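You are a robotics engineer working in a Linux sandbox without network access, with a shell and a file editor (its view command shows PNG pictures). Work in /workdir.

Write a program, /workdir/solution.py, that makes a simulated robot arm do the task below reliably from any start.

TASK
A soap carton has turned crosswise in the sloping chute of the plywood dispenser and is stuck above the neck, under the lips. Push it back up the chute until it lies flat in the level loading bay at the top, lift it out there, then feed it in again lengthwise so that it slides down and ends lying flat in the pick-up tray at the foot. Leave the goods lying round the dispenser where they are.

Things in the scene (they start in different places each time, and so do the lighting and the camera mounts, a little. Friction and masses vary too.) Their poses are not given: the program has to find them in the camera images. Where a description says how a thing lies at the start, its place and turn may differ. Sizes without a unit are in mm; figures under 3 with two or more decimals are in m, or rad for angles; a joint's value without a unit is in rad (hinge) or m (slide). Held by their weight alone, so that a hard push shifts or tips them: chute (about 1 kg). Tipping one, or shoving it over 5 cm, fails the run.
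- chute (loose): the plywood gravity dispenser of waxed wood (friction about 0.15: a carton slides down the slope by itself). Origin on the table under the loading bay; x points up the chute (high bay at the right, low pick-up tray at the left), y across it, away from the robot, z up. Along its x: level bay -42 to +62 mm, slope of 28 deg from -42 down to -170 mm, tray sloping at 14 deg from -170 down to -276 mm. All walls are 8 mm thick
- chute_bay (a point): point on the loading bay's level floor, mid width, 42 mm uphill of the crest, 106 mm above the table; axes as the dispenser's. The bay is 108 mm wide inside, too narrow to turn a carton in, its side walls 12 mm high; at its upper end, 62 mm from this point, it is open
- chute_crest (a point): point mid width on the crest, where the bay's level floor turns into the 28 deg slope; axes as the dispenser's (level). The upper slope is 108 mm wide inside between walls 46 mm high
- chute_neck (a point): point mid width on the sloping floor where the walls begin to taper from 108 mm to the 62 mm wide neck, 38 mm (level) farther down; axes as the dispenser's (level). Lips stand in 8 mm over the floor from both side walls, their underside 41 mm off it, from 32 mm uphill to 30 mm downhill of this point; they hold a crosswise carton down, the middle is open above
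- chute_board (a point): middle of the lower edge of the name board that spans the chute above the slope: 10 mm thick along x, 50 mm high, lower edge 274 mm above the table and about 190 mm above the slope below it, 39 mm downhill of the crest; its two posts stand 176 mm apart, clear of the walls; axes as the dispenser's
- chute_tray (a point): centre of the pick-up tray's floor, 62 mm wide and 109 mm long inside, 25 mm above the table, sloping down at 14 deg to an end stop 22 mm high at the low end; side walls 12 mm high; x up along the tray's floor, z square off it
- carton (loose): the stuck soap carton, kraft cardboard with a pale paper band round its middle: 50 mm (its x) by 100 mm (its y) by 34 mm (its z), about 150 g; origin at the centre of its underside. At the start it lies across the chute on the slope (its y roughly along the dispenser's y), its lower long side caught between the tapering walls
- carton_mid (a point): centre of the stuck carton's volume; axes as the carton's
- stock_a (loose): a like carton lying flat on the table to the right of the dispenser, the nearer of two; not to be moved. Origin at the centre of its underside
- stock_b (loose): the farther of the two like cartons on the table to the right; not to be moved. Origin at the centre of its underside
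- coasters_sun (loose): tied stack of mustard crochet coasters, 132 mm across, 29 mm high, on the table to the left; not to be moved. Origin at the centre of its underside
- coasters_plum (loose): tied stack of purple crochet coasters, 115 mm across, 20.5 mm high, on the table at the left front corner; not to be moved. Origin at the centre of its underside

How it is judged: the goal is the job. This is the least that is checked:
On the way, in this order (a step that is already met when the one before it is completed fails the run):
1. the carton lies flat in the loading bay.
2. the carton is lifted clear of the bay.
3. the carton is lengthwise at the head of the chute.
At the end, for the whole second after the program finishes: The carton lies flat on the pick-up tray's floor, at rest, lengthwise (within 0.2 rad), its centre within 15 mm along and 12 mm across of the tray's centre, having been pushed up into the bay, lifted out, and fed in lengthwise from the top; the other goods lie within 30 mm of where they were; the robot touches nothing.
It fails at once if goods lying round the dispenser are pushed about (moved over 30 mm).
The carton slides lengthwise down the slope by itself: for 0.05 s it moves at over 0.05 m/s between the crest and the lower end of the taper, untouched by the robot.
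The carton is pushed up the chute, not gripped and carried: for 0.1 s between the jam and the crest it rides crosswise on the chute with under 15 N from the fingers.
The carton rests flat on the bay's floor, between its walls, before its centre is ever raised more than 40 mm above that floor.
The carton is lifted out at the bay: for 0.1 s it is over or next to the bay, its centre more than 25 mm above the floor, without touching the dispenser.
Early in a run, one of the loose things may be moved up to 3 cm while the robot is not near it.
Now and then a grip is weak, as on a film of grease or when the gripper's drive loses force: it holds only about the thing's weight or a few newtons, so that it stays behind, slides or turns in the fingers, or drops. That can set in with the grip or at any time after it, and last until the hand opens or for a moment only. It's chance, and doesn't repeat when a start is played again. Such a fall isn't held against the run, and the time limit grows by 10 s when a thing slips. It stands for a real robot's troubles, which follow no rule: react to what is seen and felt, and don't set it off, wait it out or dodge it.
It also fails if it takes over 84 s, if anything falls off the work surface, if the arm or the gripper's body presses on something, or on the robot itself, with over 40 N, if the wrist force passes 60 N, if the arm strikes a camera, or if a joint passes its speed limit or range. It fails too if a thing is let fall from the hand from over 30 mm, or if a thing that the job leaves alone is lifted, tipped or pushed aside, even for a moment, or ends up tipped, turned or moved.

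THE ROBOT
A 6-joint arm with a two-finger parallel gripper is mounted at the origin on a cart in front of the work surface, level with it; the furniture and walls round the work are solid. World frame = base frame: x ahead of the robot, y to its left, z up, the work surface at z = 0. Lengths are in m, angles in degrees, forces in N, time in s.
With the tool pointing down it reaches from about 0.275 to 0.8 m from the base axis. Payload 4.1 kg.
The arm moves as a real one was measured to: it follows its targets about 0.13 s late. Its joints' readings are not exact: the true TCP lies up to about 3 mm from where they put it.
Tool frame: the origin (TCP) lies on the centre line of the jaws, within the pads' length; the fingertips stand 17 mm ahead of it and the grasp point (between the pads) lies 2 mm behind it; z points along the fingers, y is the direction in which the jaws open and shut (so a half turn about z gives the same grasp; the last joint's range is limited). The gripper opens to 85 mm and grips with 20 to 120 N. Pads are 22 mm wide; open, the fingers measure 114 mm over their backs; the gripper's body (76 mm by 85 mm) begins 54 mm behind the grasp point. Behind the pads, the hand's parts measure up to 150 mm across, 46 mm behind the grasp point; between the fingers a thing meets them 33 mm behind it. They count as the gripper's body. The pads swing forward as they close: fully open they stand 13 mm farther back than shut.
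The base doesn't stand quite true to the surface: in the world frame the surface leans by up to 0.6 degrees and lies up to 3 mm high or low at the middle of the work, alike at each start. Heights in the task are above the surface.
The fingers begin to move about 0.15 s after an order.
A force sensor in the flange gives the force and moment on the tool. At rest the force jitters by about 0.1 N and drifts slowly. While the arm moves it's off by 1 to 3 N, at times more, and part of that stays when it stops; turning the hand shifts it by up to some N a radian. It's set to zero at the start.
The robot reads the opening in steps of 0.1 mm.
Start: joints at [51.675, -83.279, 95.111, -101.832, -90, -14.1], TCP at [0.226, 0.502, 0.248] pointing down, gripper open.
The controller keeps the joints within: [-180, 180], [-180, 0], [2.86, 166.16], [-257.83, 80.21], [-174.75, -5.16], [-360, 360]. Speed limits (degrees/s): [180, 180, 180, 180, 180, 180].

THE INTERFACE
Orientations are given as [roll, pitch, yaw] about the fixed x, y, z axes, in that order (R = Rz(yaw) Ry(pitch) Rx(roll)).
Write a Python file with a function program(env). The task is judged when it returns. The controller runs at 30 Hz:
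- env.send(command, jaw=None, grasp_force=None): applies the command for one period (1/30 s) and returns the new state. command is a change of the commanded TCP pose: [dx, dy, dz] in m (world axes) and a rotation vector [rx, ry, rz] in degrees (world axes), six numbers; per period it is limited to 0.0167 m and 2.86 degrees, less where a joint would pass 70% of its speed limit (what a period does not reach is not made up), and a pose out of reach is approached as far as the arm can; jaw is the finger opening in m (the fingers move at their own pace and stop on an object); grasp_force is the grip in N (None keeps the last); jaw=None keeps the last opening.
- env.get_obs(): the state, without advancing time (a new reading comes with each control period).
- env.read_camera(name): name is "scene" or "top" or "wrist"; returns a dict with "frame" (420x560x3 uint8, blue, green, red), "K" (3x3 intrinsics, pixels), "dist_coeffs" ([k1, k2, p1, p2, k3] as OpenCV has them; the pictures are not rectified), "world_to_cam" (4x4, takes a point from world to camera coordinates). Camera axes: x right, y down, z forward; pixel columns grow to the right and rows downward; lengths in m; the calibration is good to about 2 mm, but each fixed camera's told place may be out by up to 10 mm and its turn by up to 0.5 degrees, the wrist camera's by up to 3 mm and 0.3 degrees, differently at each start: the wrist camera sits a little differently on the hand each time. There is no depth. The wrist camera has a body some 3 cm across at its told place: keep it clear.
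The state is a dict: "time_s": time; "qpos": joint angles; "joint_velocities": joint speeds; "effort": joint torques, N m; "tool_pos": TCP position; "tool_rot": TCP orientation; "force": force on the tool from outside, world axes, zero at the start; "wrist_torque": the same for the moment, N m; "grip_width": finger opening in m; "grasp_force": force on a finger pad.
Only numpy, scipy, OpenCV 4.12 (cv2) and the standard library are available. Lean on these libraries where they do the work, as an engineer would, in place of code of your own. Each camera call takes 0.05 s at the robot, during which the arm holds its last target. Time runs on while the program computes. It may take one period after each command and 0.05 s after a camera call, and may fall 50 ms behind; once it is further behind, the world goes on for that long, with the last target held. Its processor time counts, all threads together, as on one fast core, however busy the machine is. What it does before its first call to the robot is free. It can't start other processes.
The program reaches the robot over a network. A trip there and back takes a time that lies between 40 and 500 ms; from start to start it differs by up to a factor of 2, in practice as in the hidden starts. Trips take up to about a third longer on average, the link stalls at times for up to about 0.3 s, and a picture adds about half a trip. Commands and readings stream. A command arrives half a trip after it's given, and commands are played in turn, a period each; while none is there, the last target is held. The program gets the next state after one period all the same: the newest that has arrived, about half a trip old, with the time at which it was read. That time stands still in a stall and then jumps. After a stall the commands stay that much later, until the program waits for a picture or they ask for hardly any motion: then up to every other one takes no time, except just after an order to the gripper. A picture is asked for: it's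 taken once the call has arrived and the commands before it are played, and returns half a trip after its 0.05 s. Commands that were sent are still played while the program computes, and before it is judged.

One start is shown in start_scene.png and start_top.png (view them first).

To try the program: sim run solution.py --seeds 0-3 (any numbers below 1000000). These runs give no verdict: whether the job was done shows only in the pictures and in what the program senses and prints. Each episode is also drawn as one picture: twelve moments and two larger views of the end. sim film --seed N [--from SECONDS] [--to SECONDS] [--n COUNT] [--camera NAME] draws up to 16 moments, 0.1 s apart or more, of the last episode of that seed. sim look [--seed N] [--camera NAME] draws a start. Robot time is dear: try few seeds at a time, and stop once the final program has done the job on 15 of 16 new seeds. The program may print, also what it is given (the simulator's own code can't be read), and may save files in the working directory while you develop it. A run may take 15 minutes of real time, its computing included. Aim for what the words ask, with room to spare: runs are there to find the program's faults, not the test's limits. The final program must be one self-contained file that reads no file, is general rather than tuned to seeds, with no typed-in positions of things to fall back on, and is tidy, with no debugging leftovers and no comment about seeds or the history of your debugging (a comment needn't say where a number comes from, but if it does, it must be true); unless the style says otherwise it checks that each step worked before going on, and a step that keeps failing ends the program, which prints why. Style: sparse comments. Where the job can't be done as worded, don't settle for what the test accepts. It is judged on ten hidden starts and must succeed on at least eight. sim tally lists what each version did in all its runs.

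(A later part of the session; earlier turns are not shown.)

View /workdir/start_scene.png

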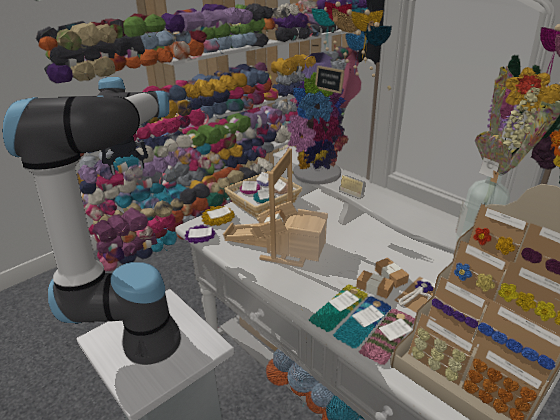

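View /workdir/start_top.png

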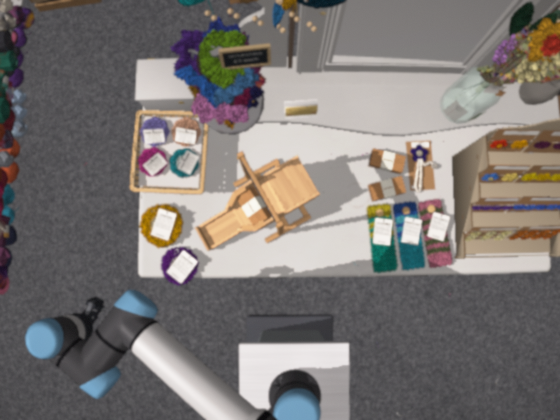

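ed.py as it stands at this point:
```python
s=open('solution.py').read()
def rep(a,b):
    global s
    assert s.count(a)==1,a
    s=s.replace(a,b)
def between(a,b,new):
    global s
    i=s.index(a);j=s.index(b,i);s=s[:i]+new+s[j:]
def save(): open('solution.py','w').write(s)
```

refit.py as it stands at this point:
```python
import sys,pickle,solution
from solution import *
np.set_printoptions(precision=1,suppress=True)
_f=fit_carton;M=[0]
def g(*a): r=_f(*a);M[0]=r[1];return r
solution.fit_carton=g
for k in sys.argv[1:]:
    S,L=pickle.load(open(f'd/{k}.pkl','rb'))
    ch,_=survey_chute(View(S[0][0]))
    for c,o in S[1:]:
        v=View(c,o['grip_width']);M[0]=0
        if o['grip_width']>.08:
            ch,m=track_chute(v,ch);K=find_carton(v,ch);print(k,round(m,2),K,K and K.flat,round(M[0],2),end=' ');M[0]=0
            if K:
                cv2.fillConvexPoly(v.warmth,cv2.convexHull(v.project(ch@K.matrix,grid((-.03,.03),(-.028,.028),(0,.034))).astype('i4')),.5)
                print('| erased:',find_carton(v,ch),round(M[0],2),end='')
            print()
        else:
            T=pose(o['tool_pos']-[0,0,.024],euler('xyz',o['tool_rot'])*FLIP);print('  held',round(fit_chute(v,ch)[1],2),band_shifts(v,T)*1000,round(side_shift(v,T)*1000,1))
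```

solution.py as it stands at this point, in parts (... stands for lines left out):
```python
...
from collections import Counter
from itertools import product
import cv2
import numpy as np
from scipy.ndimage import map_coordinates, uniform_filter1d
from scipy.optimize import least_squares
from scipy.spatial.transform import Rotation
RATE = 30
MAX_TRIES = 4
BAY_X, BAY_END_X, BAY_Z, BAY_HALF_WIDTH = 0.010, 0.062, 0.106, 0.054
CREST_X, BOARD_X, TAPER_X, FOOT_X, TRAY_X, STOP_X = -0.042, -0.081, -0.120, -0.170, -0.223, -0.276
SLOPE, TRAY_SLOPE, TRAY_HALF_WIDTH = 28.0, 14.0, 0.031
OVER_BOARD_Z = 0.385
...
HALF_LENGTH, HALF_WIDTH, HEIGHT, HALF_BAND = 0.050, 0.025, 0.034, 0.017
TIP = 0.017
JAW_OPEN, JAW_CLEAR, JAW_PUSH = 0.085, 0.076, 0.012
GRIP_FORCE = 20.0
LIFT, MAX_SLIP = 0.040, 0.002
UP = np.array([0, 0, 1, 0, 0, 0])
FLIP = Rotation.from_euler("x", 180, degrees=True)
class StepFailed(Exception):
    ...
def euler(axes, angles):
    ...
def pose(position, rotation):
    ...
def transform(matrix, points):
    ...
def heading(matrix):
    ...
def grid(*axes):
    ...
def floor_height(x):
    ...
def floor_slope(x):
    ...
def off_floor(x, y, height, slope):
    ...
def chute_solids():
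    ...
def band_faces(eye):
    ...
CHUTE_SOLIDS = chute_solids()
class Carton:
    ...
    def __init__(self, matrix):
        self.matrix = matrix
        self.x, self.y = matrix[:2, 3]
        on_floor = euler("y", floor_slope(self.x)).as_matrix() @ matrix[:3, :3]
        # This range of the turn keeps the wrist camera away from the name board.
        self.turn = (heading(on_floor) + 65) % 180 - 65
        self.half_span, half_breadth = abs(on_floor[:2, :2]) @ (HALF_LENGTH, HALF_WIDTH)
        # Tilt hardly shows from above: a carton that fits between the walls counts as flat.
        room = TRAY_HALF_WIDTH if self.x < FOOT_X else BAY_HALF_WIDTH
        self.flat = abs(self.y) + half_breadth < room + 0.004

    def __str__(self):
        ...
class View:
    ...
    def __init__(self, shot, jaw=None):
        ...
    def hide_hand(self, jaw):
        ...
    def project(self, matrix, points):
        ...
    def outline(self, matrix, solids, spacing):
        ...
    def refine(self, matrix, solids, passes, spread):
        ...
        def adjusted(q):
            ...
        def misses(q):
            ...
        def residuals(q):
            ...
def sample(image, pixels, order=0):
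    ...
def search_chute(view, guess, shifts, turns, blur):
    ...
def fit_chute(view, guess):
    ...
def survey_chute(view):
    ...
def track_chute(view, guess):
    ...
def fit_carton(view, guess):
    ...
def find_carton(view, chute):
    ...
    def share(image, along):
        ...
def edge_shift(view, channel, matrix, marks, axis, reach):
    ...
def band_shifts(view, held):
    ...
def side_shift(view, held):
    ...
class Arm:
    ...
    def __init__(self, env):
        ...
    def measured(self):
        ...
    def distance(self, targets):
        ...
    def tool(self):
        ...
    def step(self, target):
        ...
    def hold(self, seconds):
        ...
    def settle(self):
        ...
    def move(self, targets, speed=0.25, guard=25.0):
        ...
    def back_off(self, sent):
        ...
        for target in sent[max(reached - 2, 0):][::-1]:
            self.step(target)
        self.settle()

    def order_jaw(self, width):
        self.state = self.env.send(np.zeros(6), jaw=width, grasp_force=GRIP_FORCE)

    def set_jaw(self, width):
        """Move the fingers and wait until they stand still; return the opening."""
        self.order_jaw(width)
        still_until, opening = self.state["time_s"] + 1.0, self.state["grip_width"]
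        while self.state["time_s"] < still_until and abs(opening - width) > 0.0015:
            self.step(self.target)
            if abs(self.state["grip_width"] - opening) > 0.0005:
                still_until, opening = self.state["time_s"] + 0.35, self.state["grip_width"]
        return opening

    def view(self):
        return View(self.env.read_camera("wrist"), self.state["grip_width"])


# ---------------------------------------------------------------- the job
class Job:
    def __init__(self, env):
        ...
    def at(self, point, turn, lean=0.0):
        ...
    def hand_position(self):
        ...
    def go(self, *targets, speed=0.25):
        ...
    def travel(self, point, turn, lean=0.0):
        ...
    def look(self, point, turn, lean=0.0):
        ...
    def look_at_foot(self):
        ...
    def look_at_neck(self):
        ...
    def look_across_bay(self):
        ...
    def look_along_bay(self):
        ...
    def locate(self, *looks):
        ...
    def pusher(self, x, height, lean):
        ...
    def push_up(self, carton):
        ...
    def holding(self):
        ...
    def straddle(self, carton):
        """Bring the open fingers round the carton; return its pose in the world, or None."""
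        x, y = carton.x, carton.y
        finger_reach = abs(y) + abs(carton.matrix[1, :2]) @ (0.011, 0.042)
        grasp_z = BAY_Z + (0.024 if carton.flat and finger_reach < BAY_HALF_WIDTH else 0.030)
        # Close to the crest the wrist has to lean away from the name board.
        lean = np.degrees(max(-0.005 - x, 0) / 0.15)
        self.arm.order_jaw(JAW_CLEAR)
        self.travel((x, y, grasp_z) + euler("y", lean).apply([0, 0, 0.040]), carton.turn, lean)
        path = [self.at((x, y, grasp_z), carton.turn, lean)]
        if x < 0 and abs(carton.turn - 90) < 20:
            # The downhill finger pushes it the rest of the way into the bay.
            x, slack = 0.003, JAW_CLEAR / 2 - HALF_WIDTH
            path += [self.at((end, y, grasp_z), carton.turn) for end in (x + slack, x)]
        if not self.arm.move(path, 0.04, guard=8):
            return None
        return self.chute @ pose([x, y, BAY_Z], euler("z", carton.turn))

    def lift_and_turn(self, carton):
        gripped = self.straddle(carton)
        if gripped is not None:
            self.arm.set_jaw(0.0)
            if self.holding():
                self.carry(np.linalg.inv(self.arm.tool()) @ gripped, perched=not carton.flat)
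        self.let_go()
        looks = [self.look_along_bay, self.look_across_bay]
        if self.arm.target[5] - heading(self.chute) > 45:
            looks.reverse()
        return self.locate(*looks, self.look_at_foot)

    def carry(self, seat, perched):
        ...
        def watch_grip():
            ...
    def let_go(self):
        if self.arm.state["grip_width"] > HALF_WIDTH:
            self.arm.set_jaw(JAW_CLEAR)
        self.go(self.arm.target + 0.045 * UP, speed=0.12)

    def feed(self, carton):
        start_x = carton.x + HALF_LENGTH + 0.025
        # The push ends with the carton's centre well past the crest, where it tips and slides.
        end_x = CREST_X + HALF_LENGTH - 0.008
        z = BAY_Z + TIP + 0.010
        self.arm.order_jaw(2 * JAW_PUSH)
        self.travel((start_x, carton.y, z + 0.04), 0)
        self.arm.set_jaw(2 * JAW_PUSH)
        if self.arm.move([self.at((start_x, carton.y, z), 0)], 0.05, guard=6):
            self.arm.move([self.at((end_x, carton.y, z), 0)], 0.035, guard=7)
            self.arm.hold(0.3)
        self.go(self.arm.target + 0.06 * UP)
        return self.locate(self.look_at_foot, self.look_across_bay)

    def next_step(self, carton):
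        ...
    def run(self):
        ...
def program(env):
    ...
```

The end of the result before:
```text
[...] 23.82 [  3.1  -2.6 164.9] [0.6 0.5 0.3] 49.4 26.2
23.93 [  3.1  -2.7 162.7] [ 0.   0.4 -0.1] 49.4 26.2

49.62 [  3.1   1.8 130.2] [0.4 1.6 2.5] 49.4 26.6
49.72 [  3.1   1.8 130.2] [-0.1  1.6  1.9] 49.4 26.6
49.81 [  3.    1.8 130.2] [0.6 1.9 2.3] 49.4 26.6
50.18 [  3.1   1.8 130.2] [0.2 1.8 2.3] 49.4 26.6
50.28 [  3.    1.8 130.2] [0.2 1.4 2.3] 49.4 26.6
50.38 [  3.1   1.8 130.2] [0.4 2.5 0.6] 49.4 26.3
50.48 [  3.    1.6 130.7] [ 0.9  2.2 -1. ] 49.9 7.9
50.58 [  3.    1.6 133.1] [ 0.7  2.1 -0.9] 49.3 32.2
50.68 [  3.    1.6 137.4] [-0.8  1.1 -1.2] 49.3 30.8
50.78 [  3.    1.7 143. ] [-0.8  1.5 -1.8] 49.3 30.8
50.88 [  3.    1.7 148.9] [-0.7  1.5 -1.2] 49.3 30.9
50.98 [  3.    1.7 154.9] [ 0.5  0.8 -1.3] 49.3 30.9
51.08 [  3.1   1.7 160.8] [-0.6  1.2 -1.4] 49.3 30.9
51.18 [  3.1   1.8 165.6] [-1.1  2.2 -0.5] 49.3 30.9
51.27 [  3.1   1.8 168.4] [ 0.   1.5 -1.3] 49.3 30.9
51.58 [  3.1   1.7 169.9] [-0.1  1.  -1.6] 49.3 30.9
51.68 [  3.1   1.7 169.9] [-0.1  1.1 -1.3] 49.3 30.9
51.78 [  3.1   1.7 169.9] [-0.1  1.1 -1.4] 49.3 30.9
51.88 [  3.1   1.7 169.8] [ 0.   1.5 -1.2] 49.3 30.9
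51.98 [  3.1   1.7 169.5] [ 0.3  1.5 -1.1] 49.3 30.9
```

```bash
cd /workdir; python3 - <<'E'
import ed
from ed import *
rep('''    def set_jaw(self, width):
        """Move''','''    def drive_jaw(self, width):
        """Move''')
rep('''        return opening

''','''        return opening

    def set_jaw(self, width):
        if not any(abs(self.drive_jaw(width) - width) < 0.003 for _ in range(MAX_TRIES)):
            raise StepFailed(f"the fingers do not reach an opening of {width * 1000:.0f} mm")

''')
rep('self.arm.set_jaw(0.0)','self.arm.drive_jaw(0.0)')
rep('''        path = [self.at((x, y, grasp_z)''','''        self.arm.set_jaw(JAW_CLEAR)
        path = [self.at((x, y, grasp_z)''')
rep('move(path, 0.04, guard=8)','move(path, 0.032, guard=8)')
rep('z), 0)], 0.05, guard=6)','z), 0)], 0.04, guard=6)')
rep('z = BAY_Z + TIP + 0.010','z = BAY_Z + TIP + 0.013')
rep("a carton that fits between the walls counts as flat.","a carton that fits between the walls counts as flat.")
rep('''        self.flat = abs(self.y) + half_breadth < room + 0.004
''','''        self.flat = abs(self.y) + half_breadth < room + 0.004 and matrix[2, 3] < floor_height(self.x) + 0.008
''')
rep("a carton that fits between the walls counts as flat.","flat means between the walls and not raised.")
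save()
E
python3 refit.py $(ls d | grep ^0 | cut -d. -f1) | grep False; cat solution.py; python3 -m pyflakes solution.py
```

```text
049eb106 0.89 x 18 mm, y -7 mm, turn 55 deg False 1.0 | erased: None 0
"""Clear the jammed dispenser: push the carton up, lift and turn it, feed it in lengthwise.

After every step the wrist camera locates dispenser and carton anew, and the next step
follows from where the carton lies. Lengths are in m and angles in degrees.
"""
from collections import Counter
from itertools import product

import cv2
import numpy as np
from scipy.ndimage import map_coordinates, uniform_filter1d
from scipy.optimize import least_squares
from scipy.spatial.transform import Rotation

RATE = 30
MAX_TRIES = 4

BAY_X, BAY_END_X, BAY_Z, BAY_HALF_WIDTH = 0.010, 0.062, 0.106, 0.054
CREST_X, BOARD_X, TAPER_X, FOOT_X, TRAY_X, STOP_X = -0.042, -0.081, -0.120, -0.170, -0.223, -0.276
SLOPE, TRAY_SLOPE, TRAY_HALF_WIDTH = 28.0, 14.0, 0.031
OVER_BOARD_Z = 0.385

# The carton's frame here has x along its length, with the origin on its underside.
HALF_LENGTH, HALF_WIDTH, HEIGHT, HALF_BAND = 0.050, 0.025, 0.034, 0.017

TIP = 0.017
JAW_OPEN, JAW_CLEAR, JAW_PUSH = 0.085, 0.076, 0.012
GRIP_FORCE = 20.0
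LIFT, MAX_SLIP = 0.040, 0.002
UP = np.array([0, 0, 1, 0, 0, 0])
FLIP = Rotation.from_euler("x", 180, degrees=True)


class StepFailed(Exception):
    pass


# ---------------------------------------------------------------- geometry

def euler(axes, angles):
    return Rotation.from_euler(axes, angles, degrees=True)


def pose(position, rotation):
    matrix = np.zeros(np.shape(position)[:-1] + (4, 4))
    matrix[..., :3, :3] = rotation.as_matrix()
    matrix[..., :3, 3] = position
    matrix[..., 3, 3] = 1
    return matrix


def transform(matrix, points):
    moved = np.atleast_2d(points) @ np.swapaxes(matrix[..., :3, :3], -1, -2)
    moved = moved + matrix[..., None, :3, 3]
    return moved[0] if np.ndim(points) == 1 else moved


def heading(matrix):
    return np.degrees(np.arctan2(matrix[1, 0], matrix[0, 0]))


def grid(*axes):
    return np.stack(np.meshgrid(*axes, indexing="ij"), -1).reshape(-1, len(axes))


def floor_height(x):
    on_slope = np.clip(x, FOOT_X, CREST_X) - CREST_X
    on_tray = np.minimum(x, FOOT_X) - FOOT_X
    return BAY_Z + on_slope * np.tan(np.radians(SLOPE)) + on_tray * np.tan(np.radians(TRAY_SLOPE))


def floor_slope(x):
    return np.select([x < FOOT_X, x < CREST_X], [TRAY_SLOPE, SLOPE], 0.0)


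def off_floor(x, y, height, slope):
    """The point that stands square off the chute's floor at (x, y)."""
    angle = np.radians(slope)
    return np.array([x - height * np.sin(angle), y, floor_height(x) + height * np.cos(angle)])


def chute_solids():
    """The dispenser as convex solids, each given by its corners."""
    solids = []
    sections = [  # (x, outer half width) at both ends, wall height, slope, base half width
        (((BAY_END_X, 0.062), (CREST_X, 0.062)), 0.012, 0, 0.056),
        (((CREST_X, 0.062), (TAPER_X, 0.062)), 0.046, SLOPE, 0.056),
        (((TAPER_X, 0.062), (-0.158, 0.039)), 0.046, SLOPE, 0.043),
        (((-0.158, 0.039), (FOOT_X, 0.039)), 0.030, SLOPE, 0.036),
        (((FOOT_X, 0.039), (STOP_X, 0.039)), 0.012, TRAY_SLOPE, 0.036),
    ]
    for ends, wall, slope, base in sections:
        corners = list(product(ends, (-1, 1)))
        solids.append([(x, s * base, z) for (x, _), s in corners for z in (0, floor_height(x))])
        solids.append([off_floor(x, s * w, h, slope) for (x, w), s in corners for h in (-0.008, 0)])
        for s in (-1, 1):
            solids.append([off_floor(x, s * (w - t), h, slope)
                           for (x, w), t, h in product(ends, (0, 0.008), (-0.008, wall))])
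    end_stop = grid((STOP_X, STOP_X - 0.007), (-0.039, 0.039), (-0.008, 0.022))
    solids.append([off_floor(*corner, TRAY_SLOPE) for corner in end_stop])
    solids.append(grid((BOARD_X - 0.005, BOARD_X + 0.005), (-0.088, 0.088), (0.274, 0.324)))
    for s in (-1, 1):
        solids.append(grid((BOARD_X - 0.007, BOARD_X + 0.007), (s * 0.088, s * 0.099), (0, 0.324)))
        solids.append(grid((-0.129, 0.019), (s * 0.086, s * 0.101), (0, 0.010)))
    for x in (-0.055, 0.010):
        solids.append(grid((x - 0.007, x + 0.007), (-0.088, 0.088), (0, 0.010)))
    return np.array(solids)


def band_faces(eye):
    """The faces of the carton's paper band that are turned towards a point in its frame."""
    faces = [grid((-HALF_BAND, HALF_BAND), (-HALF_WIDTH, HALF_WIDTH), [HEIGHT])]
    if abs(eye[1]) > HALF_WIDTH:
        faces.append(grid((-HALF_BAND, HALF_BAND), [np.sign(eye[1]) * HALF_WIDTH], (0, HEIGHT)))
    return faces


CHUTE_SOLIDS = chute_solids()


class Carton:
    """How the carton lies in the dispenser's frame; a turn of 0 is lengthwise."""

    def __init__(self, matrix):
        self.matrix = matrix
        self.x, self.y = matrix[:2, 3]
        on_floor = euler("y", floor_slope(self.x)).as_matrix() @ matrix[:3, :3]
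        # This range of the turn keeps the wrist camera away from the name board.
        self.turn = (heading(on_floor) + 65) % 180 - 65
        self.half_span, half_breadth = abs(on_floor[:2, :2]) @ (HALF_LENGTH, HALF_WIDTH)
        # Tilt hardly shows from above: flat means between the walls and not raised.
        room = TRAY_HALF_WIDTH if self.x < FOOT_X else BAY_HALF_WIDTH
        self.flat = abs(self.y) + half_breadth < room + 0.004 and matrix[2, 3] < floor_height(self.x) + 0.008

    def __str__(self):
        return f"x {self.x * 1000:.0f} mm, y {self.y * 1000:.0f} mm, turn {self.turn:.0f} deg"


# ---------------------------------------------------------------- vision

class View:
    """A rectified picture, with colour ratios that shadows leave unchanged."""

    def __init__(self, shot, jaw=None):
        self.K, self.world_to_cam = shot["K"], shot["world_to_cam"]
        frame = cv2.undistort(shot["frame"], self.K, shot["dist_coeffs"])
        colour = cv2.GaussianBlur(frame.astype(np.float32), (0, 0), 0.8) + 6
        self.hidden = np.zeros(frame.shape[:2], np.uint8)
        if jaw is not None:
            self.hide_hand(jaw)
        seen = colour[::4, ::4][self.hidden[::4, ::4] == 0]
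        blue, green, red = cv2.split(colour / np.median(seen / seen[:, 1:2], axis=0))
        self.warmth = np.clip(np.log(red / blue), 0, 0.5)
        self.redness = np.log(red * red / (green * blue))
        self.linear_warmth = (red - blue) / np.median(seen)

    def hide_hand(self, jaw):
        gap = 3.4 * jaw - 0.05
        half = np.array([(gap, 0.47), (gap, 0.15), (gap + 0.15, 0.15), (gap + 0.30, 0.31),
                         (0.80, 0.33), (0.95, 0.70)])
        rays = np.vstack([half, half[::-1] * (-1, 1)]) - (0.125, 0)
        cv2.fillPoly(self.hidden, [(rays * self.K[0, 0] + self.K[:2, 2]).astype(np.int32)], 1)

    def project(self, matrix, points):
        local = transform(self.world_to_cam @ matrix, points)
        return local[..., :2] / np.maximum(local[..., 2:], 0.01) * self.K[0, 0] + self.K[:2, 2]

    def outline(self, matrix, solids, spacing):
        """Model points on the visible silhouette, and their outward normals in the picture."""
        covered = self.hidden.copy()
        points, normals = [], []
        for solid in solids:
            pixels = self.project(matrix, solid)
            hull = cv2.convexHull(pixels.astype(np.float32), returnPoints=False).ravel()
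            cv2.fillConvexPoly(covered, np.round(pixels[hull] * 16).astype(np.int32), 1, shift=4)
            for a, b in zip(hull, np.roll(hull, -1)):
                count = int(np.linalg.norm(solid[b] - solid[a]) / spacing) + 1
                du, dv = pixels[b] - pixels[a]
                points.append(solid[a] + np.outer((np.arange(count) + 0.5) / count, solid[b] - solid[a]))
                normals += [np.array([dv, -du]) / (np.hypot(du, dv) + 1e-9)] * count
        points, normals = np.vstack(points), np.array(normals)
        pixels = self.project(matrix, points)
        free = np.all([sample(1 - covered, pixels + k * normals) for k in (2, 4)], axis=0)
        free &= sample(1 - self.hidden, pixels - 2 * normals) > 0
        return points[free], normals[free]

    def refine(self, matrix, solids, passes, spread):
        """Fit a silhouette to the picture's edges; return the pose and the share that matches.

        passes lists (channel, search range in pixels); spread is how far the pose is
        expected to be out, along and about its own axes.
        """
        def adjusted(q):
            return matrix @ pose(q[:3] * spread[:3], euler("xyz", q[3:] * spread[3:]))

        def misses(q):
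            return np.sum((self.project(adjusted(q), points) - edges) * normals, axis=1)[strong]

        def residuals(q):
            scale = reach / 2
            return np.r_[np.arctan(misses(q) / scale) * scale * 8 / np.sqrt(strong.sum()), q]

        q = np.zeros(6)
        for channel, reach in passes:
            points, normals = self.outline(adjusted(q), solids, 0.004)
            steps = np.arange(-reach, reach + 0.1, 0.25)
            lines = self.project(adjusted(q), points) + steps[:, None, None] * normals
            drop = sample(channel, lines - 1.25 * normals, 1) - sample(channel, lines + 1.25 * normals, 1)
            edges = lines[drop.argmax(axis=0), np.arange(len(points))]
            strong = drop.max(axis=0) > 0.04
            if strong.sum() < 15:
                return matrix, 0.0
            q = least_squares(residuals, q, max_nfev=8).x
        return adjusted(q), np.sum(abs(misses(q)) < 2) / len(points)


def sample(image, pixels, order=0):
    return map_coordinates(image, [pixels[..., 1], pixels[..., 0]], order=order)


def search_chute(view, guess, shifts, turns, blur):
    """The upright pose near a guess whose silhouette best parts wood from table."""
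    warmth = cv2.GaussianBlur(view.warmth, (0, 0), blur / 2)
    offsets = grid(shifts, shifts, [0]) + (*guess[:2, 3], 0)
    best, best_score = guess, -np.inf
    for turn in turns:
        rotation = euler("z", heading(guess) + turn)
        points, normals = view.outline(pose(guess[:3, 3], rotation), CHUTE_SOLIDS, 0.02)
        if len(points) == 0:
            continue
        poses = pose(offsets, rotation)
        pixels = view.project(poses, points)
        scores = (sample(warmth, pixels - blur * normals) - sample(warmth, pixels + blur * normals)).mean(axis=1)
        if scores.max() > best_score:
            best, best_score = poses[scores.argmax()], scores.max()
    return best


def fit_chute(view, guess):
    upright = pose([*guess[:2, 3], 0], euler("z", heading(guess)))
    passes = [(view.warmth, 10), (view.warmth, 5), (view.linear_warmth, 3)]
    return view.refine(upright, CHUTE_SOLIDS, passes, (0.02, 0.02, 0.003, 0.2, 0.2, 5))


def survey_chute(view):
    """Find the dispenser anywhere in reach, with its bay to the robot's right."""
    middle_of_reach = pose([0.54, 0, 0], euler("z", -90))
    rough = search_chute(view, middle_of_reach, np.arange(-0.26, 0.261, 0.013), range(-66, 67, 6), 4)
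    return fit_chute(view, rough)


def track_chute(view, guess):
    found = fit_chute(view, guess)
    if found[1] > 0.8:
        return found
    rough = search_chute(view, guess, np.arange(-0.055, 0.056, 0.005), range(-18, 19, 3), 6)
    return max(found, fit_chute(view, rough), key=lambda result: result[1])


def fit_carton(view, guess):
    """Fit the band of a carton lying on the floor or, failing that, perched on a wall."""
    faces = band_faces(np.linalg.inv(view.world_to_cam @ guess)[:3, 3])
    passes = [(-view.warmth, reach) for reach in (12, 6, 3)]
    lying = view.refine(guess, faces, passes, (0.01, 0.01, 0.0005, 0.3, 0.3, 10))
    return lying if lying[1] > 0.8 else view.refine(lying[0], faces, passes, (0.01, 0.01, 0.01, 2, 2, 10))


def find_carton(view, chute):
    """Search the chute's floor for a pale band between two cardboard ends."""
    x, y, turn = grid(np.arange(-0.235, 0.06, 0.005), np.arange(-0.03, 0.031, 0.005), np.arange(0, 180, 7.5)).T
    poses = chute @ pose(np.c_[x, y, floor_height(x)], euler("zy", np.c_[turn, -floor_slope(x)]))
    brown = np.clip((view.warmth - 0.15) / 0.25, 0, 1)

    def share(image, along):
        marks = grid(along, (-0.022, -0.010, 0.010, 0.022), [HEIGHT])
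        return sample(image * (1 - view.hidden), view.project(poses, marks)).mean(axis=1)

    scores = share(1 - brown, (-0.013, 0.013)) * share(brown, (0.024, 0.036)) * share(brown, (-0.024, -0.036))
    if scores.max() < 0.5:
        return None
    found, match = fit_carton(view, poses[scores.argmax()])
    return Carton(np.linalg.inv(chute) @ found) if match > 0.6 else None


def edge_shift(view, channel, matrix, marks, axis, reach):
    """How far along one of its axes the carton's edges at marks lie from where they are expected."""
    direction = np.eye(3)[axis]
    outward = 0.001 * np.sign(marks[:, [axis]]) * direction
    shifts = np.arange(-reach, reach, 0.00025)
    moved = marks + shifts[:, None, None] * direction
    inner, outer = (sample(channel, view.project(matrix, moved + s * outward), 1) for s in (-1, 1))
    contrast = (inner - outer).mean(axis=1)
    return shifts[contrast.argmax()] if contrast.max() > 0.03 else np.nan


def band_shifts(view, held):
    return np.array([edge_shift(view, -view.warmth, held, grid([x], np.linspace(-0.015, 0.015, 12), [HEIGHT]), 0, 0.015)
                     for x in (-HALF_BAND, HALF_BAND)])


def side_shift(view, held):
    marks = grid(np.linspace(0.024, 0.046, 20), (-HALF_WIDTH, HALF_WIDTH), [HEIGHT])
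    return np.nan_to_num(edge_shift(view, view.redness, held, marks, 1, 0.006))


# ---------------------------------------------------------------- motion

class Arm:
    """Moves through targets [x, y, z, roll, pitch, yaw], the angles counted from tool down."""

    def __init__(self, env):
        self.env = env
        self.state = env.get_obs()
        self.target = self.measured()

    def measured(self):
        rotation = euler("xyz", self.state["tool_rot"]) * FLIP
        return np.r_[self.state["tool_pos"], rotation.as_euler("xyz", degrees=True)]

    def distance(self, targets):
        """How far the tool is from targets, a degree counting as 2 mm."""
        return np.linalg.norm((targets - self.measured()) / (1, 1, 1, 500, 500, 500), axis=-1)

    def tool(self):
        return pose(self.target[:3], euler("xyz", self.target[3:]))

    def step(self, target):
        turn = euler("xyz", target[3:]) * euler("xyz", self.target[3:]).inv()
        self.state = self.env.send(np.r_[target[:3] - self.target[:3], turn.as_rotvec(degrees=True)])
        self.target = target
        return self.state["force"]

    def hold(self, seconds):
        """Stand still; return the mean force."""
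        return np.mean([self.step(self.target) for _ in range(round(seconds * RATE))], axis=0)

    def settle(self):
        deadline = self.state["time_s"] + 1.5
        while True:
            self.step(self.target)
            error = self.distance(self.target)
            if error < 0.001 or self.state["time_s"] > deadline:
                return error < 0.004

    def move(self, targets, speed=0.25, guard=25.0):
        """Follow a path; back off and return False if the force changes by more than guard."""
        knots = np.vstack([self.target, *targets])
        legs = np.diff(knots, axis=0)
        durations = np.maximum(np.linalg.norm(legs[:, :3], axis=1) / speed,
                               np.linalg.norm(legs[:, 3:], axis=1) / 65)
        times = np.r_[0, np.cumsum(durations + 1e-6)]
        ticks = np.arange(-4, times[-1] * RATE + 5) / RATE
        path = np.column_stack([np.interp(ticks, times, column) for column in knots.T])
        path = uniform_filter1d(path, 9, axis=0, mode="nearest")
        rest = self.hold(0.1)
        forces = [rest]
        for index, target in enumerate(path):
            forces.append(self.step(target))
            if np.linalg.norm(forces[-2:] - rest, axis=1).min() > guard:
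                self.back_off(path[:index + 1])
                return False
        return self.settle()

    def back_off(self, sent):
        """Unwind the commands that the arm had not yet followed when it met something."""
        reached = self.distance(sent).argmin()
        for target in sent[max(reached - 2, 0):][::-1]:
            self.step(target)
        self.settle()

    def order_jaw(self, width):
        self.state = self.env.send(np.zeros(6), jaw=width, grasp_force=GRIP_FORCE)

    def drive_jaw(self, width):
        """Move the fingers and wait until they stand still; return the opening."""
        self.order_jaw(width)
        still_until, opening = self.state["time_s"] + 1.0, self.state["grip_width"]
        while self.state["time_s"] < still_until and abs(opening - width) > 0.0015:
            self.step(self.target)
            if abs(self.state["grip_width"] - opening) > 0.0005:
                still_until, opening = self.state["time_s"] + 0.35, self.state["grip_width"]
        return opening

    def set_jaw(self, width):
        if not any(abs(self.drive_jaw(width) - width) < 0.003 for _ in range(MAX_TRIES)):
            raise StepFailed(f"the fingers do not reach an opening of {width * 1000:.0f} mm")

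    def view(self):
        return View(self.env.read_camera("wrist"), self.state["grip_width"])


# ---------------------------------------------------------------- the job

class Job:
    def __init__(self, env):
        self.arm = Arm(env)
        for _ in range(MAX_TRIES):
            self.chute, match = survey_chute(View(env.read_camera("top")))
            if match > 0.6:
                return
        raise StepFailed("the top camera does not show the dispenser")

    def at(self, point, turn, lean=0.0):
        """An arm target in the dispenser's frame: turn 0 has the camera uphill, lean > 0 the wrist."""
        rotation = euler("zyz", [turn, lean, heading(self.chute)])
        return np.r_[transform(self.chute, point), rotation.as_euler("xyz", degrees=True)]

    def hand_position(self):
        return transform(np.linalg.inv(self.chute), self.arm.target[:3])

    def go(self, *targets, speed=0.25):
        if not self.arm.move(targets, speed):
            raise StepFailed("the arm was stopped on a path that should be free")

    def travel(self, point, turn, lean=0.0):
        """Move in the open, over the name board if the goal lies on its other side."""
        goal = self.at(point, turn, lean)
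        via = []
        if (self.hand_position()[0] > BOARD_X) != (point[0] > BOARD_X):
            via = [np.r_[end[:2], OVER_BOARD_Z, 0, 0, end[5]] for end in (self.arm.target, goal)]
        self.go(*via, goal)

    def look(self, point, turn, lean=0.0):
        """Locate the dispenser anew from a viewpoint; return the carton, or None if unseen."""
        self.arm.order_jaw(JAW_OPEN)
        for _ in range(MAX_TRIES):
            self.travel(point, turn, lean)
            self.arm.set_jaw(JAW_OPEN)
            view = self.arm.view()
            chute, match = track_chute(view, self.chute)
            if match > 0.6:
                self.chute = chute
                if np.linalg.norm(self.hand_position() - point) < 0.02:
                    return find_carton(view, chute)
        raise StepFailed("the wrist camera cannot locate the dispenser")

    def look_at_foot(self):
        return self.look((-0.20, 0, 0.28), 180)

    def look_at_neck(self):
        return self.look((-0.19, 0, 0.17), 180, -20)

    def look_across_bay(self):
        return self.look((0.015, -0.02, 0.22), 90)

    def look_along_bay(self):
        return self.look((0.010, 0, 0.22), 0)

    def locate(self, *looks):
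        for look in looks:
            carton = look()
            if carton is not None:
                return carton
        raise StepFailed("the carton is not to be seen in the dispenser")

    def pusher(self, x, height, lean):
        """The target that puts the fingertips over the slope, the wrist leaning downhill."""
        tip = off_floor(x, 0, height, SLOPE)
        return self.at(tip + euler("y", -lean).apply([0, 0, TIP]), 180, -lean)

    def push_up(self, carton):
        carton = self.look_at_neck() or carton
        start_x = carton.x - (carton.half_span + 0.020) * np.cos(np.radians(SLOPE))
        above = self.pusher(start_x, 0.070, 42)
        self.arm.order_jaw(JAW_PUSH)
        self.go(above)
        self.arm.set_jaw(JAW_PUSH)
        if not self.arm.move([self.pusher(start_x, 0.022, 42)], 0.04, guard=6):
            self.go(above)
            return self.locate(self.look_at_foot)

        # Past the taper the hand leans back, to stay under the name board and keep the forearm off its post.
        past_taper = self.pusher(max(start_x, TAPER_X), 0.023, 45)
        self.arm.move([past_taper, self.pusher(CREST_X, 0.023, 69)], 0.04, guard=10)
        x, _, z = self.hand_position()
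        self.go(np.r_[transform(self.chute, [-0.21, 0, z + 0.06]), self.arm.target[3:]], speed=0.2)
        if x < BOARD_X - 0.02:
            return self.locate(self.look_at_foot, self.look_across_bay)
        return self.locate(self.look_across_bay, self.look_at_foot)

    def holding(self):
        return abs(self.arm.state["grip_width"] - 2 * HALF_WIDTH) < 0.006

    def straddle(self, carton):
        """Bring the open fingers round the carton; return its pose in the world, or None."""
        x, y = carton.x, carton.y
        finger_reach = abs(y) + abs(carton.matrix[1, :2]) @ (0.011, 0.042)
        grasp_z = BAY_Z + (0.024 if carton.flat and finger_reach < BAY_HALF_WIDTH else 0.030)
        # Close to the crest the wrist has to lean away from the name board.
        lean = np.degrees(max(-0.005 - x, 0) / 0.15)
        self.arm.order_jaw(JAW_CLEAR)
        self.travel((x, y, grasp_z) + euler("y", lean).apply([0, 0, 0.040]), carton.turn, lean)
        self.arm.set_jaw(JAW_CLEAR)
        path = [self.at((x, y, grasp_z), carton.turn, lean)]
        if x < 0 and abs(carton.turn - 90) < 20:
            # The downhill finger pushes it the rest of the way into the bay.
            x, slack = 0.003, JAW_CLEAR / 2 - HALF_WIDTH
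            path += [self.at((end, y, grasp_z), carton.turn) for end in (x + slack, x)]
        if not self.arm.move(path, 0.032, guard=8):
            return None
        return self.chute @ pose([x, y, BAY_Z], euler("z", carton.turn))

    def lift_and_turn(self, carton):
        gripped = self.straddle(carton)
        if gripped is not None:
            self.arm.drive_jaw(0.0)
            if self.holding():
                self.carry(np.linalg.inv(self.arm.tool()) @ gripped, perched=not carton.flat)
        self.let_go()
        looks = [self.look_along_bay, self.look_across_bay]
        if self.arm.target[5] - heading(self.chute) > 45:
            looks.reverse()
        return self.locate(*looks, self.look_at_foot)

    def carry(self, seat, perched):
        """Lift the carton out and lay it lengthwise; put it back if it slips on the way up."""
        bands, sides = [], []

        def watch_grip():
            view, held = self.arm.view(), self.arm.tool() @ seat
            bands.append(band_shifts(view, held))
            sides.append(side_shift(view, held))
            return view, np.nan_to_num(abs(bands[-1] - bands[0]), nan=LIFT).max()

        watch_grip()
        down = self.arm.target
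        self.go(down + LIFT * UP, speed=0.06)
        view, slip = watch_grip()
        if self.holding() and slip < MAX_SLIP:
            laid = self.chute @ pose([BAY_X - 0.005, 0, BAY_Z + 0.0015], Rotation.identity())
            tool = laid @ np.linalg.inv(seat)
            down = np.r_[tool[:3, 3], Rotation.from_matrix(tool[:3, :3]).as_euler("xyz", degrees=True)]
            self.go(down + LIFT * UP, speed=0.06)
            view, slip = watch_grip()
            # Seeing carton and chute in one picture cancels the error of the camera's mount.
            chute, match = fit_chute(view, self.chute)
            if match > 0.6:
                off_centre = transform(np.linalg.inv(chute) @ laid, [0, np.median(sides), 0])[1]
                down[:3] -= off_centre * chute[:3, 1]
        if not self.holding():
            print("the carton slipped out of the fingers")
            return
        if slip >= MAX_SLIP:
            print("the carton slipped in the fingers")
        # It may hang lower after a slip, or higher if picked off a wall: feel for the floor.
        if self.arm.move([down + min(0.004 + 3 * slip, LIFT) * UP], 0.022, guard=5):
            self.arm.move([down - (0.013 if perched else 0) * UP], 0.006, guard=3.5)

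    def let_go(self):
        if self.arm.state["grip_width"] > HALF_WIDTH:
            self.arm.set_jaw(JAW_CLEAR)
        self.go(self.arm.target + 0.045 * UP, speed=0.12)

    def feed(self, carton):
        start_x = carton.x + HALF_LENGTH + 0.025
        # The push ends with the carton's centre well past the crest, where it tips and slides.
        end_x = CREST_X + HALF_LENGTH - 0.008
        z = BAY_Z + TIP + 0.013
        self.arm.order_jaw(2 * JAW_PUSH)
        self.travel((start_x, carton.y, z + 0.04), 0)
        self.arm.set_jaw(2 * JAW_PUSH)
        if self.arm.move([self.at((start_x, carton.y, z), 0)], 0.04, guard=6):
            self.arm.move([self.at((end_x, carton.y, z), 0)], 0.035, guard=7)
            self.arm.hold(0.3)
        self.go(self.arm.target + 0.06 * UP)
        return self.locate(self.look_at_foot, self.look_across_bay)

    def next_step(self, carton):
        if carton.x < FOOT_X:
            if carton.flat and abs(carton.x - TRAY_X) < 0.013 and abs(carton.turn) < 10:
                return None
            raise StepFailed(f"the carton has not settled in the tray: {carton}")
        if carton.x < CREST_X:
            return self.push_up
        if carton.flat and abs(carton.turn) < 5 and abs(carton.y) < 0.007:
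            return self.feed
        return self.lift_and_turn

    def run(self):
        tries = Counter()
        carton = self.locate(self.look_at_foot, self.look_at_neck)
        while step := self.next_step(carton):
            tries[step] += 1
            if tries[step] > MAX_TRIES:
                raise StepFailed(f"{step.__name__} keeps failing; the carton is at {carton}")
            print(f"{step.__name__}: carton at {carton}")
            carton = step(carton)
        print(f"done: the carton lies in the tray at {carton}")


def program(env):
    cv2.setNumThreads(1)
    try:
        Job(env).run()
    except StepFailed as reason:
        print(f"stopped: {reason}")
```

```bash
cd /workdir; python3 - <<'E'
from ed import *
rep("turn 0 has the camera uphill, lean > 0 the wrist.","turn 0 puts the camera uphill, lean > 0 leans uphill.")
between('def band_shifts','def side_shift','''def band_shifts(view, held):
    edges = [grid([x], np.linspace(-0.015, 0.015, 12), [HEIGHT]) for x in (-HALF_BAND, HALF_BAND)]
    return np.array([edge_shift(view, -view.warmth, held, marks, 0, 0.015) for marks in edges])


''')
rep("colour ratios that shadows leave unchanged","colour ratios that shadows hardly change")
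save()
E
awk 'length>115' solution.py; sim run solution.py --seeds 100-107 | grep -v drawn
```

```text
seed 100: ran (45.68 s, 0.64 s of it while the program computed)
  peaks (forces smoothed over 0.04 s; joint_speed as a share of its limit): {'wrist_N': 4.18, 'joint_speed': 0.43}
  printed:
    push_up: carton at x -105 mm, y -0 mm, turn 94 deg
    lift_and_turn: carton at x -21 mm, y -2 mm, turn 91 deg
    feed: carton at x 12 mm, y -0 mm, turn -1 deg
    done: the carton lies in the tray at x -228 mm, y -2 mm, turn 0 deg
seed 101: ran (44.47 s, 0.71 s of it while the program computed)
  peaks (forces smoothed over 0.04 s; joint_speed as a share of its limit): {'wrist_N': 3.7, 'joint_speed': 0.46}
  printed:
    push_up: carton at x -104 mm, y 0 mm, turn 86 deg
    lift_and_turn: carton at x -21 mm, y 2 mm, turn 92 deg
    feed: carton at x 13 mm, y -1 mm, turn 0 deg
    done: the carton lies in the tray at x -227 mm, y -3 mm, turn -0 deg
seed 102: ran (45.75 s, 0.72 s of it while the program computed)
  peaks (forces smoothed over 0.04 s; joint_speed as a share of its limit): {'wrist_N': 3.87, 'joint_speed': 0.46}
  printed:
    push_up: carton at x -104 mm, y -0 mm, turn 91 deg
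    lift_and_turn: carton at x -23 mm, y -0 mm, turn 92 deg
    feed: carton at x 10 mm, y -1 mm, turn -1 deg
    done: the carton lies in the tray at x -228 mm, y -5 mm, turn -1 deg
seed 103: ran (44.69 s, 0.67 s of it while the program computed)
  peaks (forces smoothed over 0.04 s; joint_speed as a share of its limit): {'wrist_N': 3.55, 'joint_speed': 0.45}
  printed:
    push_up: carton at x -104 mm, y 0 mm, turn 85 deg
    lift_and_turn: carton at x -21 mm, y 2 mm, turn 91 deg
    feed: carton at x 13 mm, y -0 mm, turn -1 deg
    done: the carton lies in the tray at x -228 mm, y -4 mm, turn -1 deg
seed 104: ran (45.03 s, 0.71 s of it while the program computed)
  peaks (forces smoothed over 0.04 s; joint_speed as a share of its limit): {'wrist_N': 3.75, 'joint_speed': 0.46}
  printed:
    push_up: carton at x -104 mm, y 0 mm, turn 88 deg
    lift_and_turn: carton at x -22 mm, y 1 mm, turn 92 deg
    feed: carton at x 11 mm, y -0 mm, turn -1 deg
    done: the carton lies in the tray at x -227 mm, y -3 mm, turn -2 deg
seed 105: ran (46.23 s, 0.67 s of it while the program computed)
  peaks (forces smoothed over 0.04 s; joint_speed as a share of its limit): {'wrist_N': 3.92, 'joint_speed': 0.48}
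  printed:
    push_up: carton at x -104 mm, y -0 mm, turn 92 deg
    lift_and_turn: carton at x -23 mm, y -0 mm, turn 92 deg
    feed: carton at x 13 mm, y -1 mm, turn -0 deg
    done: the carton lies in the tray at x -228 mm, y -2 mm, turn 0 deg
seed 106: ran (45.1 s, 0.67 s of it while the program computed)
  peaks (forces smoothed over 0.04 s; joint_speed as a share of its limit): {'wrist_N': 3.47, 'joint_speed': 0.42}
  printed:
    push_up: carton at x -104 mm, y 0 mm, turn 88 deg
    lift_and_turn: carton at x -23 mm, y 1 mm, turn 92 deg
    feed: carton at x 10 mm, y -0 mm, turn -0 deg
    done: the carton lies in the tray at x -225 mm, y -2 mm, turn -1 deg
seed 107: ran (44.48 s, 0.7 s of it while the program computed)
  peaks (forces smoothed over 0.04 s; joint_speed as a share of its limit): {'wrist_N': 4.04, 'joint_speed': 0.42}
  printed:
    push_up: carton at x -105 mm, y 0 mm, turn 97 deg
    lift_and_turn: carton at x -23 mm, y -3 mm, turn 91 deg
    feed: carton at x 11 mm, y -1 mm, turn 0 deg
    done: the carton lies in the tray at x -227 mm, y -0 mm, turn -0 deg
8 run
```

```bash
cd /workdir; sim run solution.py --seeds 108-115 | grep -v drawn; python3 - <<'E'
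import cv2,glob,numpy as np
im=[]
for s in range(100,116):
    f=cv2.imread(glob.glob(f'pics/film_*_{s}.png')[0]); im.append(np.hstack([f[760:1040,200:380],f[790:1070,750:1110]]))
cv2.imwrite('m.png',np.vstack([np.hstack(im[i:i+4]) for i in range(0,16,4)]))
E
sim tally
```

View /workdir/m.png

```text
seed 108: ran (46.04 s, 0.68 s of it while the program computed)
  peaks (forces smoothed over 0.04 s; joint_speed as a share of its limit): {'wrist_N': 3.84, 'joint_speed': 0.43}
  printed:
    push_up: carton at x -105 mm, y -0 mm, turn 96 deg
    lift_and_turn: carton at x -20 mm, y -3 mm, turn 91 deg
    feed: carton at x 12 mm, y -0 mm, turn -1 deg
    done: the carton lies in the tray at x -227 mm, y -3 mm, turn -1 deg
seed 109: ran (47.04 s, 0.7 s of it while the program computed)
  peaks (forces smoothed over 0.04 s; joint_speed as a share of its limit): {'wrist_N': 12.15, 'joint_speed': 0.44}
  printed:
    push_up: carton at x -104 mm, y 0 mm, turn 91 deg
    lift_and_turn: carton at x -24 mm, y -1 mm, turn 91 deg
    the carton slipped in the fingers
    feed: carton at x 12 mm, y -1 mm, turn -0 deg
    done: the carton lies in the tray at x -228 mm, y -1 mm, turn 0 deg
seed 110: ran (45.97 s, 0.82 s of it while the program computed)
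  peaks (forces smoothed over 0.04 s; joint_speed as a share of its limit): {'wrist_N': 12.58, 'joint_speed': 0.41}
  printed:
    push_up: carton at x -104 mm, y -0 mm, turn 91 deg
    lift_and_turn: carton at x -22 mm, y -0 mm, turn 91 deg
    the carton slipped in the fingers
    feed: carton at x 12 mm, y -0 mm, turn -1 deg
    done: the carton lies in the tray at x -227 mm, y -2 mm, turn -0 deg
seed 111: ran (45.27 s, 0.68 s of it while the program computed)
  peaks (forces smoothed over 0.04 s; joint_speed as a share of its limit): {'wrist_N': 3.76, 'joint_speed': 0.49}
  printed:
    push_up: carton at x -105 mm, y 0 mm, turn 96 deg
    lift_and_turn: carton at x -23 mm, y -2 mm, turn 92 deg
    feed: carton at x 11 mm, y -0 mm, turn -0 deg
    done: the carton lies in the tray at x -228 mm, y -1 mm, turn 0 deg
seed 112: ran (45.07 s, 0.78 s of it while the program computed)
  peaks (forces smoothed over 0.04 s; joint_speed as a share of its limit): {'wrist_N': 3.75, 'joint_speed': 0.37}
  printed:
    push_up: carton at x -104 mm, y 0 mm, turn 87 deg
    lift_and_turn: carton at x -23 mm, y 2 mm, turn 92 deg
    feed: carton at x 12 mm, y -0 mm, turn -0 deg
    done: the carton lies in the tray at x -227 mm, y -2 mm, turn 0 deg
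seed 113: ran (44.26 s, 0.7 s of it while the program computed)
  peaks (forces smoothed over 0.04 s; joint_speed as a share of its limit): {'wrist_N': 3.73, 'joint_speed': 0.5}
  printed:
    push_up: carton at x -105 mm, y -0 mm, turn 84 deg
    lift_and_turn: carton at x -25 mm, y 3 mm, turn 92 deg
    feed: carton at x 8 mm, y -1 mm, turn -0 deg
    done: the carton lies in the tray at x -229 mm, y -2 mm, turn 0 deg
seed 114: ran (51.26 s, 0.78 s of it while the program computed)
  peaks (forces smoothed over 0.04 s; joint_speed as a share of its limit): {'wrist_N': 4.34, 'joint_speed': 0.48}
  printed:
    push_up: carton at x -105 mm, y 0 mm, turn 89 deg
    lift_and_turn: carton at x -21 mm, y 1 mm, turn 91 deg
    the carton slipped out of the fingers
    lift_and_turn: carton at x 1 mm, y 1 mm, turn 92 deg
    feed: carton at x 10 mm, y 0 mm, turn -2 deg
    done: the carton lies in the tray at x -228 mm, y -2 mm, turn -0 deg
seed 115: ran (45.13 s, 0.59 s of it while the program computed)
  peaks (forces smoothed over 0.04 s; joint_speed as a share of its limit): {'wrist_N': 3.9, 'joint_speed': 0.49}
  printed:
    push_up: carton at x -105 mm, y 0 mm, turn 90 deg
    lift_and_turn: carton at x -22 mm, y -0 mm, turn 91 deg
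    feed: carton at x 8 mm, y -0 mm, turn -1 deg
    done: the carton lies in the tray at x -227 mm, y -1 mm, turn -0 deg
8 run
versions 1-2: 2 runs
version 3, dev.py: 1 runs, on seeds 0; peak wrist force 9 N, highest fall 4 mm, largest shift of a thing to be left alone 0 mm
version 4, dev.py: 1 runs, on seeds 21; peak wrist force 4 N, highest fall 3 mm, largest shift of a thing to be left alone 0 mm
version 5, dev.py: 5 runs, on seeds 1-5; peak wrist force 5 N, highest fall 4 mm, largest shift of a thing to be left alone 0 mm
version 6, dev.py: 8 runs, on seeds 6-13; peak wrist force 4 N, highest fall 4 mm, largest shift of a thing to be left alone 0 mm
version 7, dev_inj.py: 1 runs, on seeds 14; peak wrist force 19 N, highest fall 6 mm, largest shift of a thing to be left alone 0 mm
version 8, dev_inj.py: 1 runs, on seeds 15; peak wrist force 4 N, highest fall 18 mm, largest shift of a thing to be left alone 0 mm
version 9, dev_inj.py: 1 runs, on seeds 16; peak wrist force 9 N, highest fall 6 mm, largest shift of a thing to be left alone 0 mm
version 10, dev_inj.py: 1 runs, on seeds 17; peak wrist force 4 N, highest fall 21 mm, largest shift of a thing to be left alone 0 mm
version 11, dev_inj.py: 1 runs, on seeds 18; peak wrist force 26 N, highest fall 3 mm, largest shift of a thing to be left alone 0 mm
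version 12, dev_inj.py: 1 runs, on seeds 17; peak wrist force 62 N, highest fall 0 mm, largest shift of a thing to be left alone 0 mm
version 13, dev_inj.py: 1 runs, on seeds 19; peak wrist force 4 N, highest fall 14 mm, largest shift of a thing to be left alone 0 mm
version 14, solution.py as it stands: 16 runs, on seeds 100-115; peak wrist force 13 N, highest fall 4 mm, largest shift of a thing to be left alone 0 mm
```

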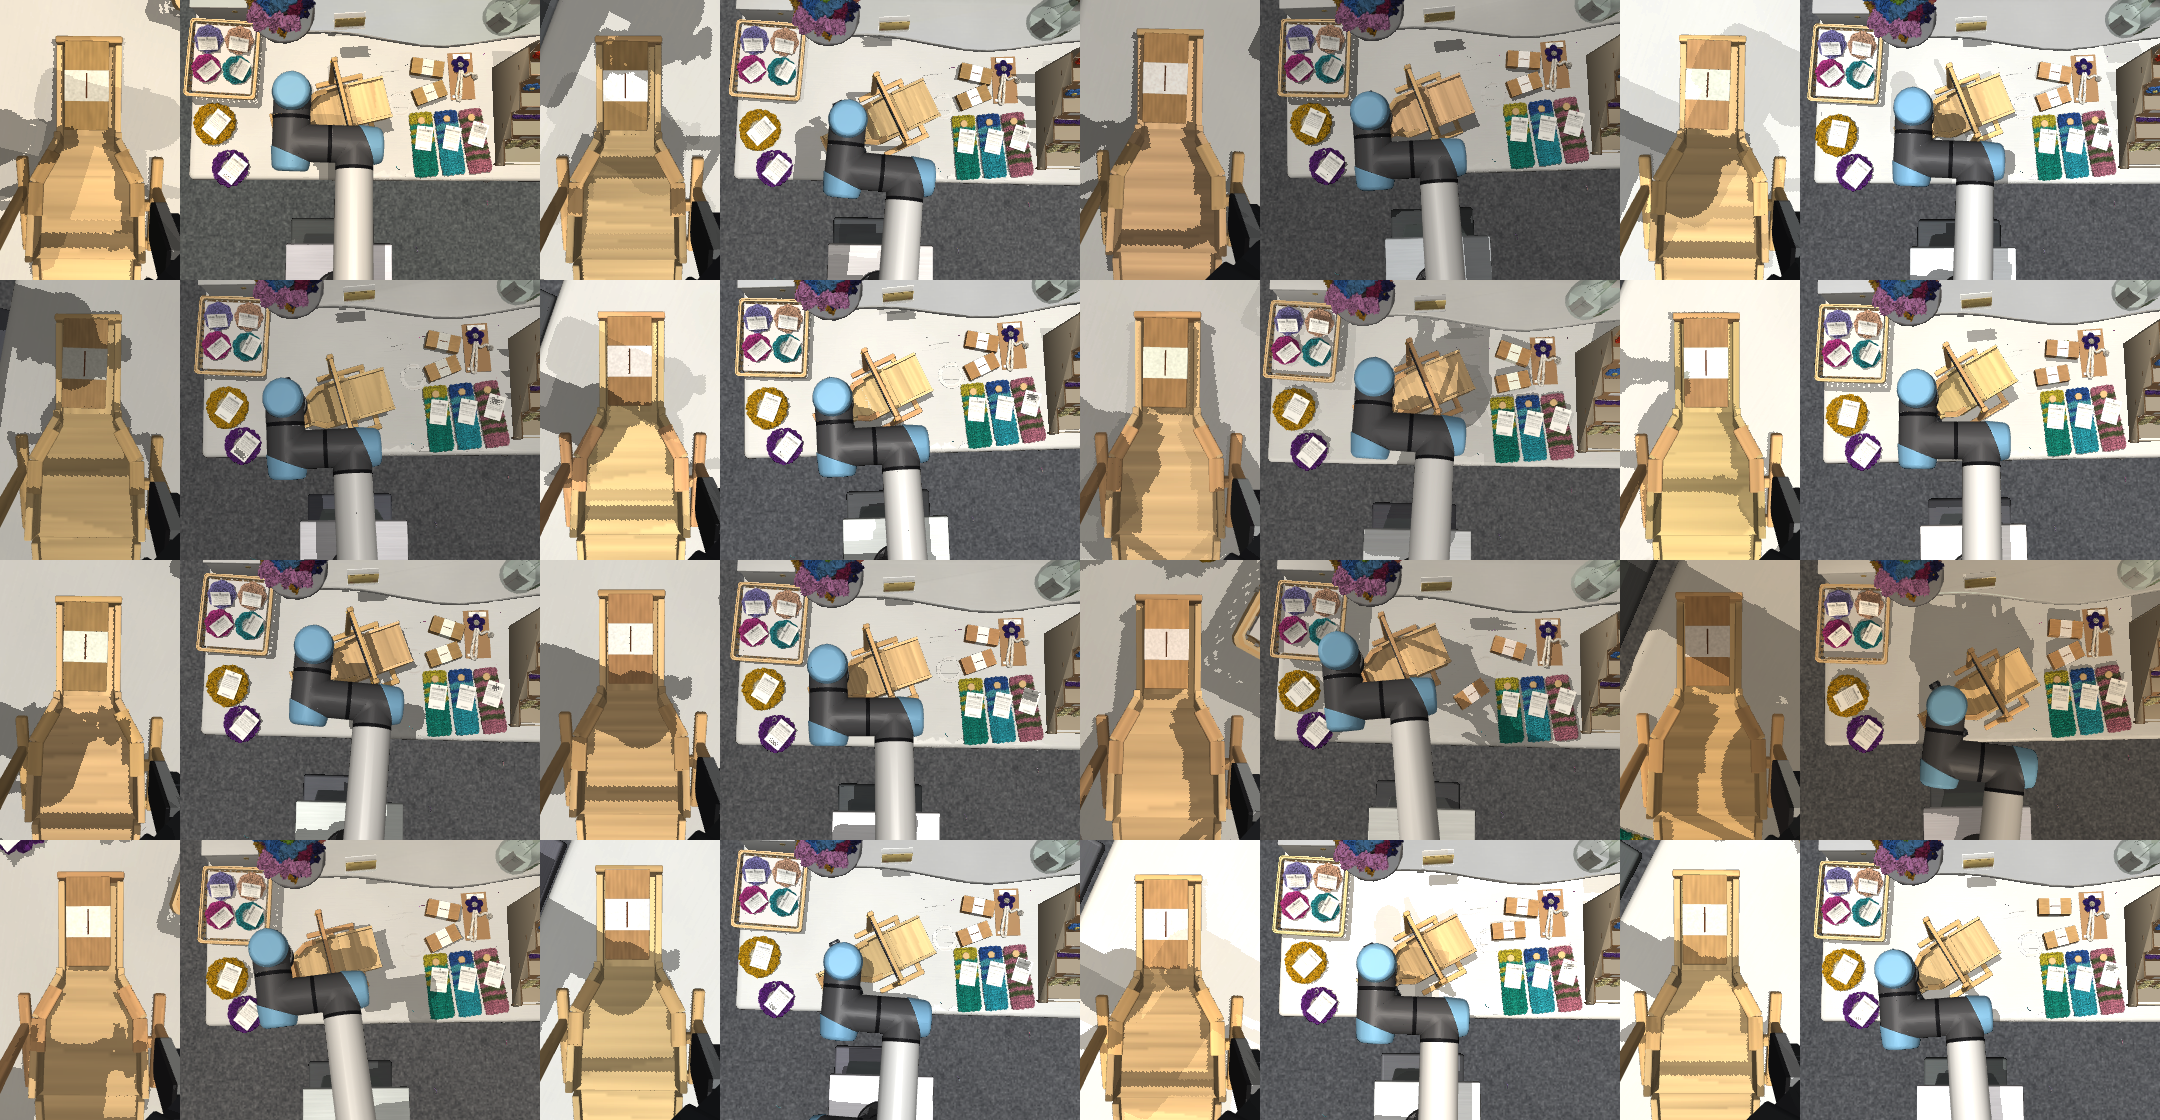

